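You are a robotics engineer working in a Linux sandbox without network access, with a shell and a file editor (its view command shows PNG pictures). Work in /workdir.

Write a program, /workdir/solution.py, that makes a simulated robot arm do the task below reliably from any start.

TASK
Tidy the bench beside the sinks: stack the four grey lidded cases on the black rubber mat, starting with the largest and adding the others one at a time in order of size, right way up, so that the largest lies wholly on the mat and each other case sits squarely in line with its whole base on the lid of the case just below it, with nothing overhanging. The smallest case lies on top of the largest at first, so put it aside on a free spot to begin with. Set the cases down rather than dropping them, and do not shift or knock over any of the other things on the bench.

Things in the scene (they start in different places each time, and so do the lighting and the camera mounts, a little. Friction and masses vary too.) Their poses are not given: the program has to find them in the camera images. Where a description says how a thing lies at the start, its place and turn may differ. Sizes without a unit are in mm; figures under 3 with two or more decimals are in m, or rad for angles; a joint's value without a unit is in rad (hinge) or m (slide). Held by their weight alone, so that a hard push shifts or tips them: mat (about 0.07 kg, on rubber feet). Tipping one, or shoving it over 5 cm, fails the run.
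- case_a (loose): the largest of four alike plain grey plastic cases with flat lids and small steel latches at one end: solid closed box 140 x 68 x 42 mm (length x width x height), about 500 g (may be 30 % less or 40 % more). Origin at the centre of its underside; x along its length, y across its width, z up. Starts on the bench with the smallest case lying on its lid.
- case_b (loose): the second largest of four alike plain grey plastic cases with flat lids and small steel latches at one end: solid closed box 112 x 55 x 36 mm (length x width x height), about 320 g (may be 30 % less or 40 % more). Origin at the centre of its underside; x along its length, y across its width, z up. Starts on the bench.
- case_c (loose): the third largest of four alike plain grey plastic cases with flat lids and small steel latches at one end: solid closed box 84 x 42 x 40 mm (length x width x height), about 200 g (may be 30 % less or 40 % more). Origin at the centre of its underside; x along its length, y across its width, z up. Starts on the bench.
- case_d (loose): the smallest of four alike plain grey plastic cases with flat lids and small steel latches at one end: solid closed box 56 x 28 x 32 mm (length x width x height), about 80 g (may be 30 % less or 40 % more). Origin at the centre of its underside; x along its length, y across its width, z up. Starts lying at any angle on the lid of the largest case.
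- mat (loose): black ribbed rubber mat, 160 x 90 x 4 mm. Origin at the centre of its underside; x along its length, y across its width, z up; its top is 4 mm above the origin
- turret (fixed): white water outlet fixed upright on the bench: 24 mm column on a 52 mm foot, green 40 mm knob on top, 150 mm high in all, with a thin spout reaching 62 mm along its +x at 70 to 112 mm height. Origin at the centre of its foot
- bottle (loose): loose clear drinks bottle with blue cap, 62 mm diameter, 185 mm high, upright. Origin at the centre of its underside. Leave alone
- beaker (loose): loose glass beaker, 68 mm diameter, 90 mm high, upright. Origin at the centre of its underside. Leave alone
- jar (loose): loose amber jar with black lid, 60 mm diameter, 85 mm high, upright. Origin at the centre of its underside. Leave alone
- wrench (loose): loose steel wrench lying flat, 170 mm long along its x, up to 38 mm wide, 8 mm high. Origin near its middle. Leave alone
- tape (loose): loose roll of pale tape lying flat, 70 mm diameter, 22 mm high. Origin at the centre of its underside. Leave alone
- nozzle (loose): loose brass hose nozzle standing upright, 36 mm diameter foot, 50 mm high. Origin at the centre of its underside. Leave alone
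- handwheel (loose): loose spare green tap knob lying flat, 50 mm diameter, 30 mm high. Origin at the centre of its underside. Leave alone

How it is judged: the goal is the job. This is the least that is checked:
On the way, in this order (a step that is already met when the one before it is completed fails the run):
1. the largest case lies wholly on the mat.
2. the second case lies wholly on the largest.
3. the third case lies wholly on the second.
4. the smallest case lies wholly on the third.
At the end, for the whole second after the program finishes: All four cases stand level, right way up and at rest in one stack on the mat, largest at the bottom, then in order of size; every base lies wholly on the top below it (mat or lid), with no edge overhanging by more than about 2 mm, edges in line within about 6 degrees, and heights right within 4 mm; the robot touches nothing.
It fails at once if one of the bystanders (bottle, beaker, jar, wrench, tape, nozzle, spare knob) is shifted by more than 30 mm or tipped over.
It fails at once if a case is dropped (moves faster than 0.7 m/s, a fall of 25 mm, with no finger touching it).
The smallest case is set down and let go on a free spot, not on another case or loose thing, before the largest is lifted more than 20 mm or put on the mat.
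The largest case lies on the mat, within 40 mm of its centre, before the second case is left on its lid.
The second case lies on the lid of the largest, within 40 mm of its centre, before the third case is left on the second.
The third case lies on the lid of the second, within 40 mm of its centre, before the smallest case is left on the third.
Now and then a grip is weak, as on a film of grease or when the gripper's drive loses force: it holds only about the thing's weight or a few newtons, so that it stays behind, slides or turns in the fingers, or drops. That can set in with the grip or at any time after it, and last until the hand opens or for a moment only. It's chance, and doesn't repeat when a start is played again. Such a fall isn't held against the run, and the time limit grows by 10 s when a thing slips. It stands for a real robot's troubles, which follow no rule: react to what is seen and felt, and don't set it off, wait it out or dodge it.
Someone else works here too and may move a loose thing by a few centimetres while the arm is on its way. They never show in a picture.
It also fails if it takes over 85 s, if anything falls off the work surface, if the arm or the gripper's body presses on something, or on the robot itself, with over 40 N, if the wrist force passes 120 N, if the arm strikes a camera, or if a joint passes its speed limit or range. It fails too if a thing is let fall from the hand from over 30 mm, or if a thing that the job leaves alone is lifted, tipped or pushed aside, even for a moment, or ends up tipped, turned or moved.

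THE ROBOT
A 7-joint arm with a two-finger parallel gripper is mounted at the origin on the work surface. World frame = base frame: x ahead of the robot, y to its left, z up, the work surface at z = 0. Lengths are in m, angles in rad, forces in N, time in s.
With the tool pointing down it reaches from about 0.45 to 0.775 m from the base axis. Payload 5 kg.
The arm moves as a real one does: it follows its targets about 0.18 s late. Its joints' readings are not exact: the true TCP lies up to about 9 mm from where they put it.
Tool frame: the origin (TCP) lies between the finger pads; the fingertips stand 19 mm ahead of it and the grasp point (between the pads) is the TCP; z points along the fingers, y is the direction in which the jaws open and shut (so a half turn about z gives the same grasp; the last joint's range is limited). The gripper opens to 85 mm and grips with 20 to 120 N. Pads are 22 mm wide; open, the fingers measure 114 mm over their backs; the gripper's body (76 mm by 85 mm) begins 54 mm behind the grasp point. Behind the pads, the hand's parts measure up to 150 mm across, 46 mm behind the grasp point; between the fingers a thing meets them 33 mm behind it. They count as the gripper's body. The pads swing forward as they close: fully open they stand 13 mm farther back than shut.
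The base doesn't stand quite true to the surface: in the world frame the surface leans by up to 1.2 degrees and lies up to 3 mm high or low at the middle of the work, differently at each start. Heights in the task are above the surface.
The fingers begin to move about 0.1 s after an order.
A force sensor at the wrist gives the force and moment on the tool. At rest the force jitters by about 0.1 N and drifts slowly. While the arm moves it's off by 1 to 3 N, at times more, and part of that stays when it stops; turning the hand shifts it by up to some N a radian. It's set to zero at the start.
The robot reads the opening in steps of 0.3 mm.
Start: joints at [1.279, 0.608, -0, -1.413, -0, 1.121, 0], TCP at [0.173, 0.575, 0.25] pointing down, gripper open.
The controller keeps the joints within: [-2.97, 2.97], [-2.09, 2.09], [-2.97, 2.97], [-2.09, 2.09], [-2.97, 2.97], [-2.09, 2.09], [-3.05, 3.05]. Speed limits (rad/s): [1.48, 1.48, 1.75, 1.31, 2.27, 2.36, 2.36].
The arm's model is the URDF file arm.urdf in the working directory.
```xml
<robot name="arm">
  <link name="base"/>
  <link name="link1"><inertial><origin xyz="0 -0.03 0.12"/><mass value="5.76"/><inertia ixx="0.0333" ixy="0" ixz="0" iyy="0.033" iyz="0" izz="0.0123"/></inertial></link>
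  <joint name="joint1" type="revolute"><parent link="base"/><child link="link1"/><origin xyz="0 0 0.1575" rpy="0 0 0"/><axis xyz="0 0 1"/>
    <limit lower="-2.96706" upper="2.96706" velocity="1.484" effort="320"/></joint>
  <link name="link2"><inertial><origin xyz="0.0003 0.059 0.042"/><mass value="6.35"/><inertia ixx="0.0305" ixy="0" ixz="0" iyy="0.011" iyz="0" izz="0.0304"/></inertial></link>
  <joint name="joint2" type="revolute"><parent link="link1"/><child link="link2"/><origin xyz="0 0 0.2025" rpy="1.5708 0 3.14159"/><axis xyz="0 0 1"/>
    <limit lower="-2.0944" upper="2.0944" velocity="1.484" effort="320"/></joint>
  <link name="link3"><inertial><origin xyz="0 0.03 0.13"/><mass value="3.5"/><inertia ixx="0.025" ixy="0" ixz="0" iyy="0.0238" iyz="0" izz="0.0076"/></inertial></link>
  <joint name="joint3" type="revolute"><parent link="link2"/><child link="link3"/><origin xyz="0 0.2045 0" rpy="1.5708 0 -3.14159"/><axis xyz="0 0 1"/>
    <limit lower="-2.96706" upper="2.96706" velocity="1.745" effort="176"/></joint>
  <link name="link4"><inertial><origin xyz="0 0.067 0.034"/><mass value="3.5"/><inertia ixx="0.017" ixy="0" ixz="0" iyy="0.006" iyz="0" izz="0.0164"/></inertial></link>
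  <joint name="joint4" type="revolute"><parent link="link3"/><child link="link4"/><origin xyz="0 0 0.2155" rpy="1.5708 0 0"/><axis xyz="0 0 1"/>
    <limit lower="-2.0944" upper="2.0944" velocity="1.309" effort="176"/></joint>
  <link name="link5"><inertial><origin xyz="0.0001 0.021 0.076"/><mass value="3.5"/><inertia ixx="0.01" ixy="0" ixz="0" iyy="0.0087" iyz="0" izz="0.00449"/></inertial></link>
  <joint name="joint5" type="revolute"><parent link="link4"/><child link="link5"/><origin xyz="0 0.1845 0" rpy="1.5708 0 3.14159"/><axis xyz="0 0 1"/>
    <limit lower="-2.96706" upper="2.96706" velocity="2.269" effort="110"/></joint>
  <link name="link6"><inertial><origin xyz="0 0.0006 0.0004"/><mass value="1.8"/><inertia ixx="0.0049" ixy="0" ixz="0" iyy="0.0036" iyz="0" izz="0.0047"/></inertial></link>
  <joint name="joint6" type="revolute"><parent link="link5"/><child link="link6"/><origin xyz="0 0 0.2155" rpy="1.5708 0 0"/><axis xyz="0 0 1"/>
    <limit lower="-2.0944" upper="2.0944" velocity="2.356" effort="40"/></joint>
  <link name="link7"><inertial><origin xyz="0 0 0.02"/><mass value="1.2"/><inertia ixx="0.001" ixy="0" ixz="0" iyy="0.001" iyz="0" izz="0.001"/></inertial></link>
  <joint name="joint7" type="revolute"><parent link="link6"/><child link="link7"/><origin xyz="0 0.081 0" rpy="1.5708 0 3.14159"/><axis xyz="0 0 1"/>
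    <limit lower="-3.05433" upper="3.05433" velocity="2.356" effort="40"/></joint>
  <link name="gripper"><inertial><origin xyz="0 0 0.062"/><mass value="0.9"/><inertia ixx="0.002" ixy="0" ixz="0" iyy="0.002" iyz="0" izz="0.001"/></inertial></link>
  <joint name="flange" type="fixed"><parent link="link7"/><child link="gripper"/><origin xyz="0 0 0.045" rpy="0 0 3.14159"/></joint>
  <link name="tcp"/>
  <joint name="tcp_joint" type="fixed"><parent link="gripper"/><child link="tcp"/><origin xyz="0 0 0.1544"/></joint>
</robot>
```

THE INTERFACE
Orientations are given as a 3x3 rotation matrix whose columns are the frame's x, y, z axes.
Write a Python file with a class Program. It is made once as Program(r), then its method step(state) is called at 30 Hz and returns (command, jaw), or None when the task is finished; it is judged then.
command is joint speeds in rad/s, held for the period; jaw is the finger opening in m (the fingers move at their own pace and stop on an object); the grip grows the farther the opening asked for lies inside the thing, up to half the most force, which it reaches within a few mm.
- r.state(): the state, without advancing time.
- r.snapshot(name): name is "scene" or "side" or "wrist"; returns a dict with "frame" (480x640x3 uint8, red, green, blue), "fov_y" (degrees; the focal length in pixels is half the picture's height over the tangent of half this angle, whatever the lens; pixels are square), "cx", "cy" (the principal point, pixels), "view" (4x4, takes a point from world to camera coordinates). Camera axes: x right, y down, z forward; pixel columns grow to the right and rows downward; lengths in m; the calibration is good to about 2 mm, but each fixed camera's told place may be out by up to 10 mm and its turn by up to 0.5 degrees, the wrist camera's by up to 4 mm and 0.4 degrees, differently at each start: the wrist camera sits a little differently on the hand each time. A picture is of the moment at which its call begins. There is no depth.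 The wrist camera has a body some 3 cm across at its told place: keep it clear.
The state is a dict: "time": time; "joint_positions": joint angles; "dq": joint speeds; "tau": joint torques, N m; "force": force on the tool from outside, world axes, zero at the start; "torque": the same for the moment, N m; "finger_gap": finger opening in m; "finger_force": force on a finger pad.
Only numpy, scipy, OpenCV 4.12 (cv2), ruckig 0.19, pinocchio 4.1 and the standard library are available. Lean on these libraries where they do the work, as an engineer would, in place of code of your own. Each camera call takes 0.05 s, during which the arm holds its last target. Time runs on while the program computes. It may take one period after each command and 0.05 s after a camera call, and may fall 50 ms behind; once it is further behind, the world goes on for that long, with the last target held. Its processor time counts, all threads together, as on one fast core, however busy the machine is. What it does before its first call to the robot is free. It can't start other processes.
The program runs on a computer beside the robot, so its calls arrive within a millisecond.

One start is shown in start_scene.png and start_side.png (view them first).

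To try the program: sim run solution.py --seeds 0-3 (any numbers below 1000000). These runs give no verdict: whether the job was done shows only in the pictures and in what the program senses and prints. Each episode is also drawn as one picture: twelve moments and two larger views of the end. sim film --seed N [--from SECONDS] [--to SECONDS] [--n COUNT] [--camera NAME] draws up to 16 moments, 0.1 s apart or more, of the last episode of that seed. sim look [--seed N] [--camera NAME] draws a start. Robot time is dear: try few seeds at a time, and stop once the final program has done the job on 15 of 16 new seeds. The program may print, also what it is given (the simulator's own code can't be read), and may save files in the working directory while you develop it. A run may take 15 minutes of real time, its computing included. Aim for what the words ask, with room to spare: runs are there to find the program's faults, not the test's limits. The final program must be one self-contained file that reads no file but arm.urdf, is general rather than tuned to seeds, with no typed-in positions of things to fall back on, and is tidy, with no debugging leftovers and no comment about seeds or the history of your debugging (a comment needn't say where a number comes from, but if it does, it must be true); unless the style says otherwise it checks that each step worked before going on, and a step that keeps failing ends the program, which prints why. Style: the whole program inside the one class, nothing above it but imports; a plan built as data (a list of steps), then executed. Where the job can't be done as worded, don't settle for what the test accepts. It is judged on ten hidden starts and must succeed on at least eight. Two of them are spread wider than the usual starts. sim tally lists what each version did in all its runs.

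View /workdir/start_scene.png

View /workdir/start_side.png

```bash
cd /workdir; ls -la; sim --help; sim run --help; sim look --help; sim film --help; nproc; python3 -V
```

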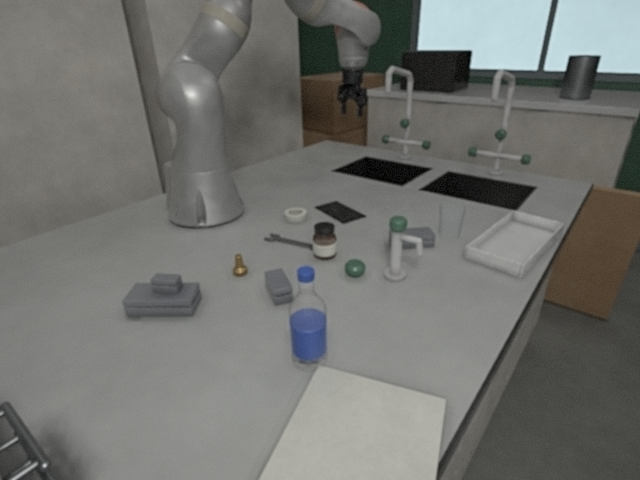

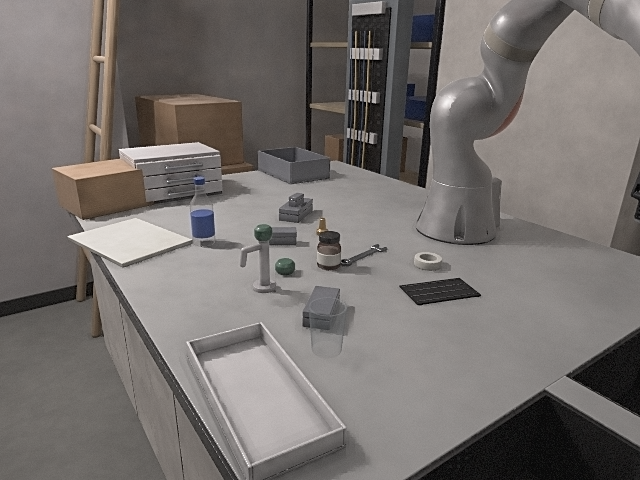

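```text
total 800
drwxr-xr-x  3 agent agent   4096 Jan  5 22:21 .
drwxr-xr-x 23 root  root    4096 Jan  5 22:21 ..
-rw-r--r--  1 agent agent   3293 Jan  1  1970 arm.urdf
drwxr-xr-x  2 agent agent   4096 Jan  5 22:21 pics
-rw-r--r--  1 agent agent 375513 Jan  1  1970 start_scene.png
-rw-r--r--  1 agent agent 425928 Jan  1  1970 start_side.png
usage: sim [-h] {run,look,film,tally} ...

positional arguments:
  {run,look,film,tally}

options:
  -h, --help            show this help message and exit
usage: sim run [-h] [--seeds SEEDS] [--film] program

positional arguments:
  program

options:
  -h, --help     show this help message and exit
  --seeds SEEDS
  --film
usage: sim look [-h] [--seed SEED] [--camera CAMERA]

options:
  -h, --help       show this help message and exit
  --seed SEED
  --camera CAMERA
usage: sim film [-h] [--seed SEED] [--from START] [--to STOP] [--n N]
                [--camera CAMERA]

options:
  -h, --help       show this help message and exit
  --seed SEED
  --from START
  --to STOP
  --n N
  --camera CAMERA
4
Python 3.13.15
```

```bash
cd /workdir; sim tally; for s in 1 2 3; do for c in scene side wrist; do sim look --seed $s --camera $c; done; done; ls pics
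```

```text
no runs yet
picture: /workdir/pics/look_1.png
picture: /workdir/pics/look_2.png
picture: /workdir/pics/look_3.png
picture: /workdir/pics/look_4.png
picture: /workdir/pics/look_5.png
picture: /workdir/pics/look_6.png
picture: /workdir/pics/look_7.png
picture: /workdir/pics/look_8.png
picture: /workdir/pics/look_9.png
look_1.png
look_2.png
look_3.png
look_4.png
look_5.png
look_6.png
look_7.png
look_8.png
look_9.png
```

```bash
cd /workdir; python3 -c "
import cv2,numpy as np
I=[cv2.imread(f'pics/look_{i}.png') for i in range(1,10)]
print([i.shape for i in I])
cv2.imwrite('m.png',np.vstack([np.hstack(I[k:k+3]) for k in (0,3,6)]))"
```

View /workdir/m.png

```text
[(480, 640, 3), (480, 640, 3), (480, 640, 3), (480, 640, 3), (480, 640, 3), (480, 640, 3), (480, 640, 3), (480, 640, 3), (480, 640, 3)]
```

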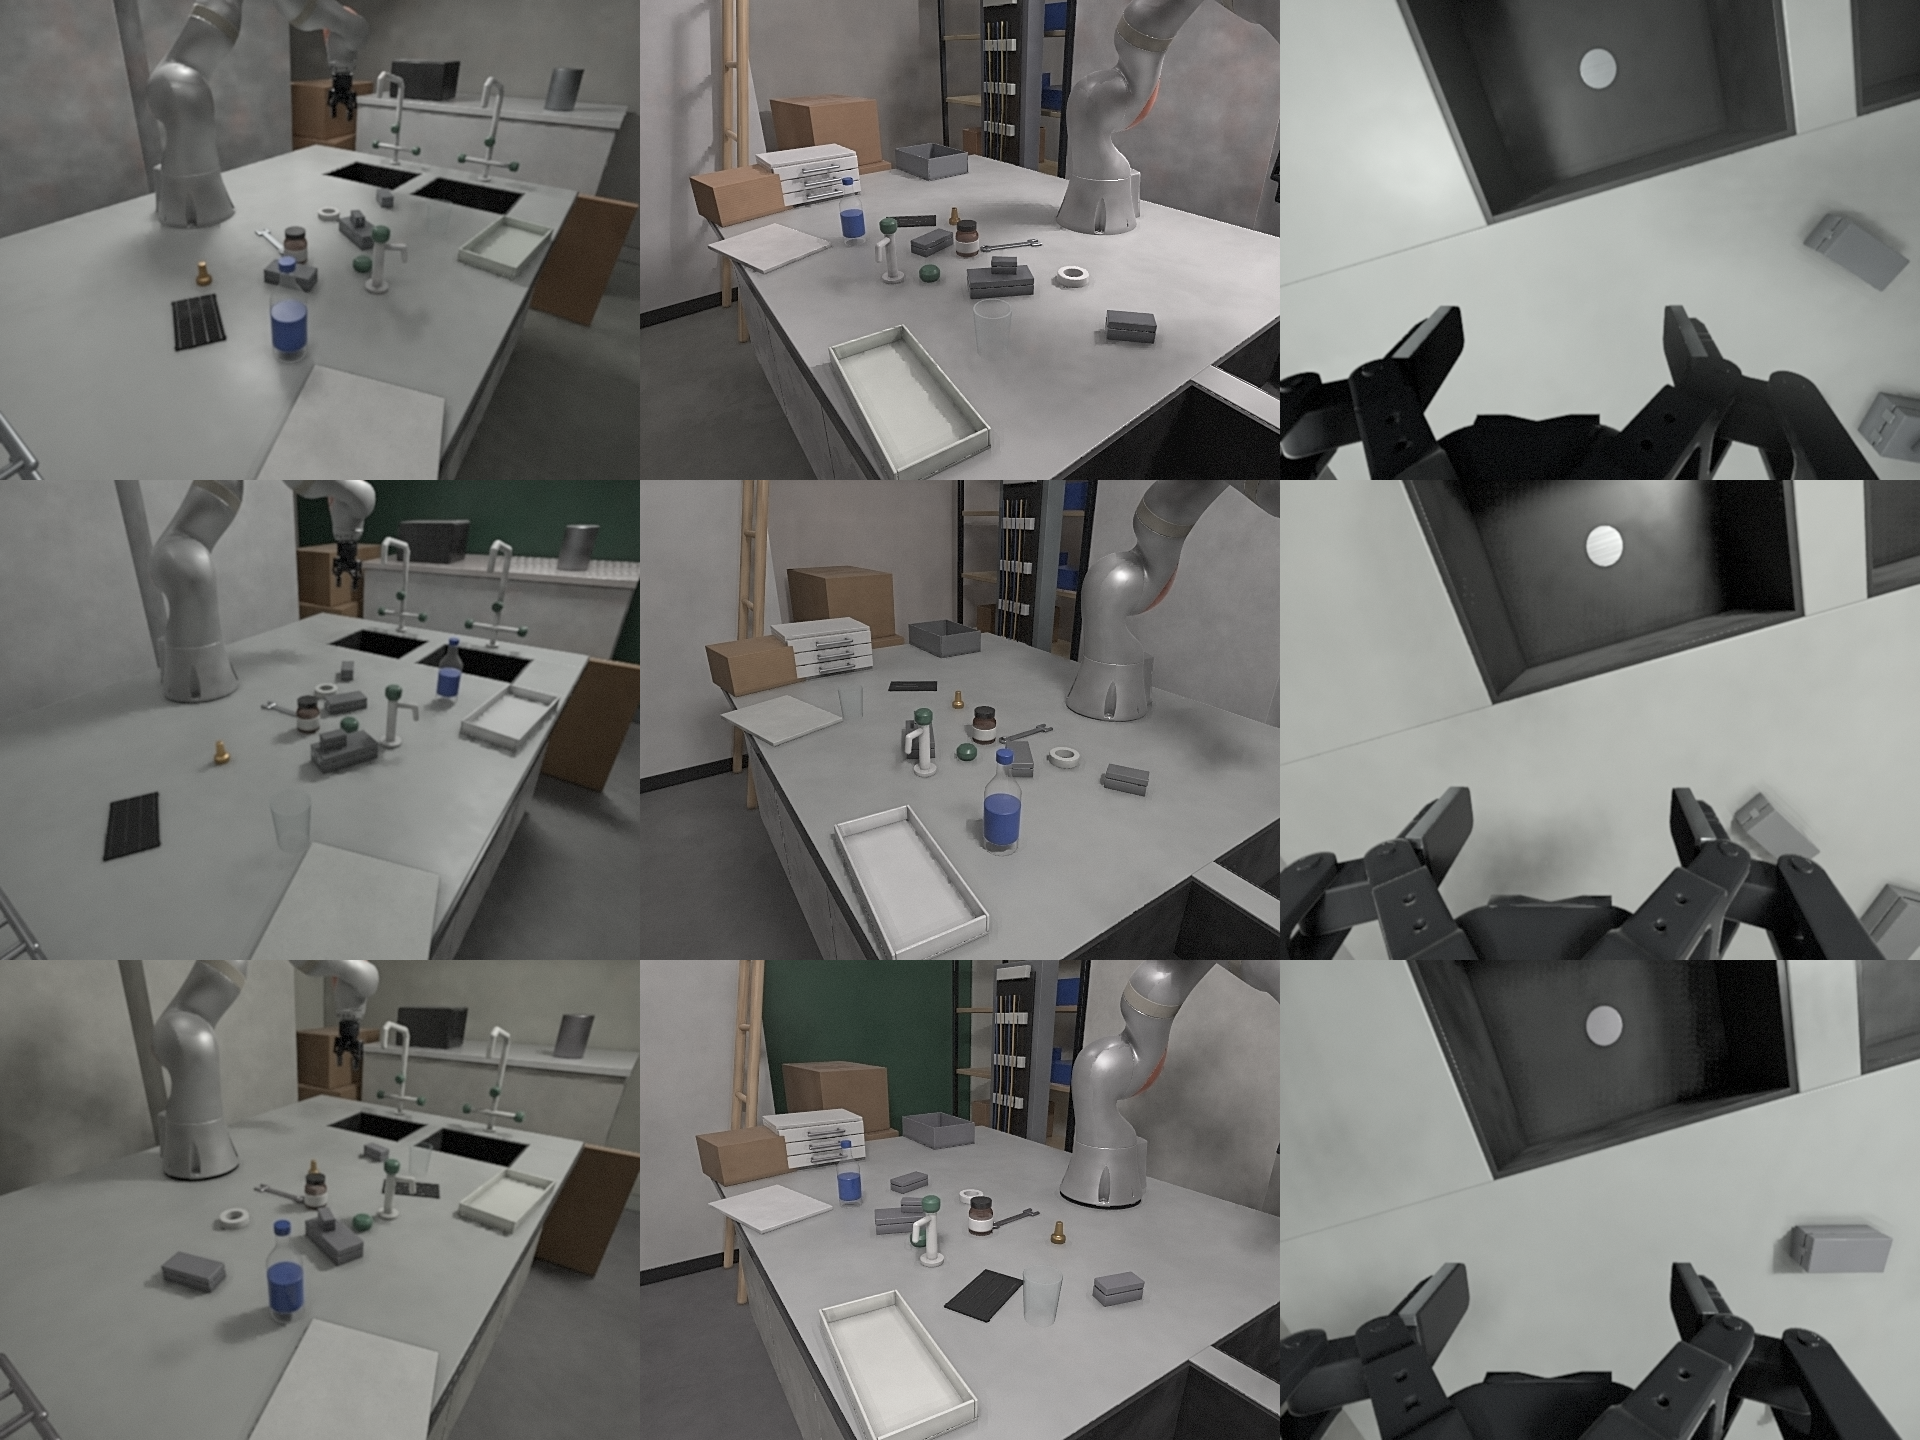

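```bash
cd /workdir; mkdir -p data; cat > probe.py <<'E'
import numpy as np, pinocchio as pin, pickle, time
class Program:
    def __init__(s,r):
        s.r=r; s.m=pin.buildModelFromUrdf('arm.urdf'); s.d=s.m.createData(); s.f=s.m.getFrameId('tcp')
    def step(s,st):
        np.set_printoptions(precision=4,suppress=True)
        print(st)
        pin.framesForwardKinematics(s.m,s.d,np.array(st['joint_positions'])); T=s.d.oMf[s.f].homogeneous
        print(T)
        for n in ('scene','side','wrist'):
            p=s.r.snapshot(n); print(n,{k:v for k,v in p.items() if k not in('frame','view')}); C=np.linalg.inv(p['view']); print(C)
        print(np.linalg.inv(T)@C)
E
sim run probe.py --seeds 1
```

```text
seed 1: ran (1.45 s)
  peaks (forces smoothed over 0.04 s; joint_speed as a share of its limit): {'wrist_N': 0.03, 'joint_speed': 0.0}
  printed:
    {'time': 0.0, 'joint_positions': array([ 1.279 ,  0.6078,  0.    , -1.4132,  0.    ,  1.1206, -0.    ]), 'dq': array([-0.0032, -0.0001,  0.0042,  0.003 ,  0.0022,  0.0024,  0.002 ]), 'tau': array([ -0.9618, -57.8901,  -0.8486,  23.8746,  -0.6497,   0.0408,
             0.0373]), 'force': array([0., 0., 0.]), 'torque': array([ 0.006 , -0.0137,  0.0041]), 'finger_force': 0.0, 'finger_gap': 0.08539999999999999}
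    [[ 0.2877  0.9577 -0.      0.1726]
     [ 0.9577 -0.2877 -0.0001  0.5746]
     [-0.0001 -0.     -1.      0.2503]
     [ 0.      0.      0.      1.    ]]
    scene {'fov_y': 61.8857452515914, 'cx': 320.1792727334147, 'cy': 238.22526571960137}
    [[ 0.8009  0.2524 -0.5431  1.0382]
     [ 0.5988 -0.3465  0.722  -0.7251]
     [-0.006  -0.9034 -0.4287  0.4812]
     [ 0.      0.      0.      1.    ]]
    side {'fov_y': 54.40253040722886, 'cx': 324.55495848656153, 'cy': 242.45254596305816}
    [[-0.812   0.2267 -0.5379  1.1148]
     [ 0.5837  0.3023 -0.7536  0.8698]
     [-0.0083 -0.9259 -0.3778  0.4928]
     [ 0.      0.      0.      1.    ]]
    wrist {'fov_y': 70.16990531690371, 'cx': 318.7196260821058, 'cy': 239.98213156402153}
    [[ 0.9576 -0.2751 -0.0861  0.2074]
     [-0.2883 -0.9144 -0.2841  0.6435]
     [-0.0006  0.2968 -0.9549  0.3747]
     [ 0.      0.      0.      1.    ]]
    [[-0.0006 -0.9549 -0.2968  0.076 ]
     [ 1.     -0.0004 -0.0007  0.0136]
     [ 0.0005 -0.2968  0.9549 -0.1244]
     [ 0.      0.      0.      1.    ]]
1 run
```

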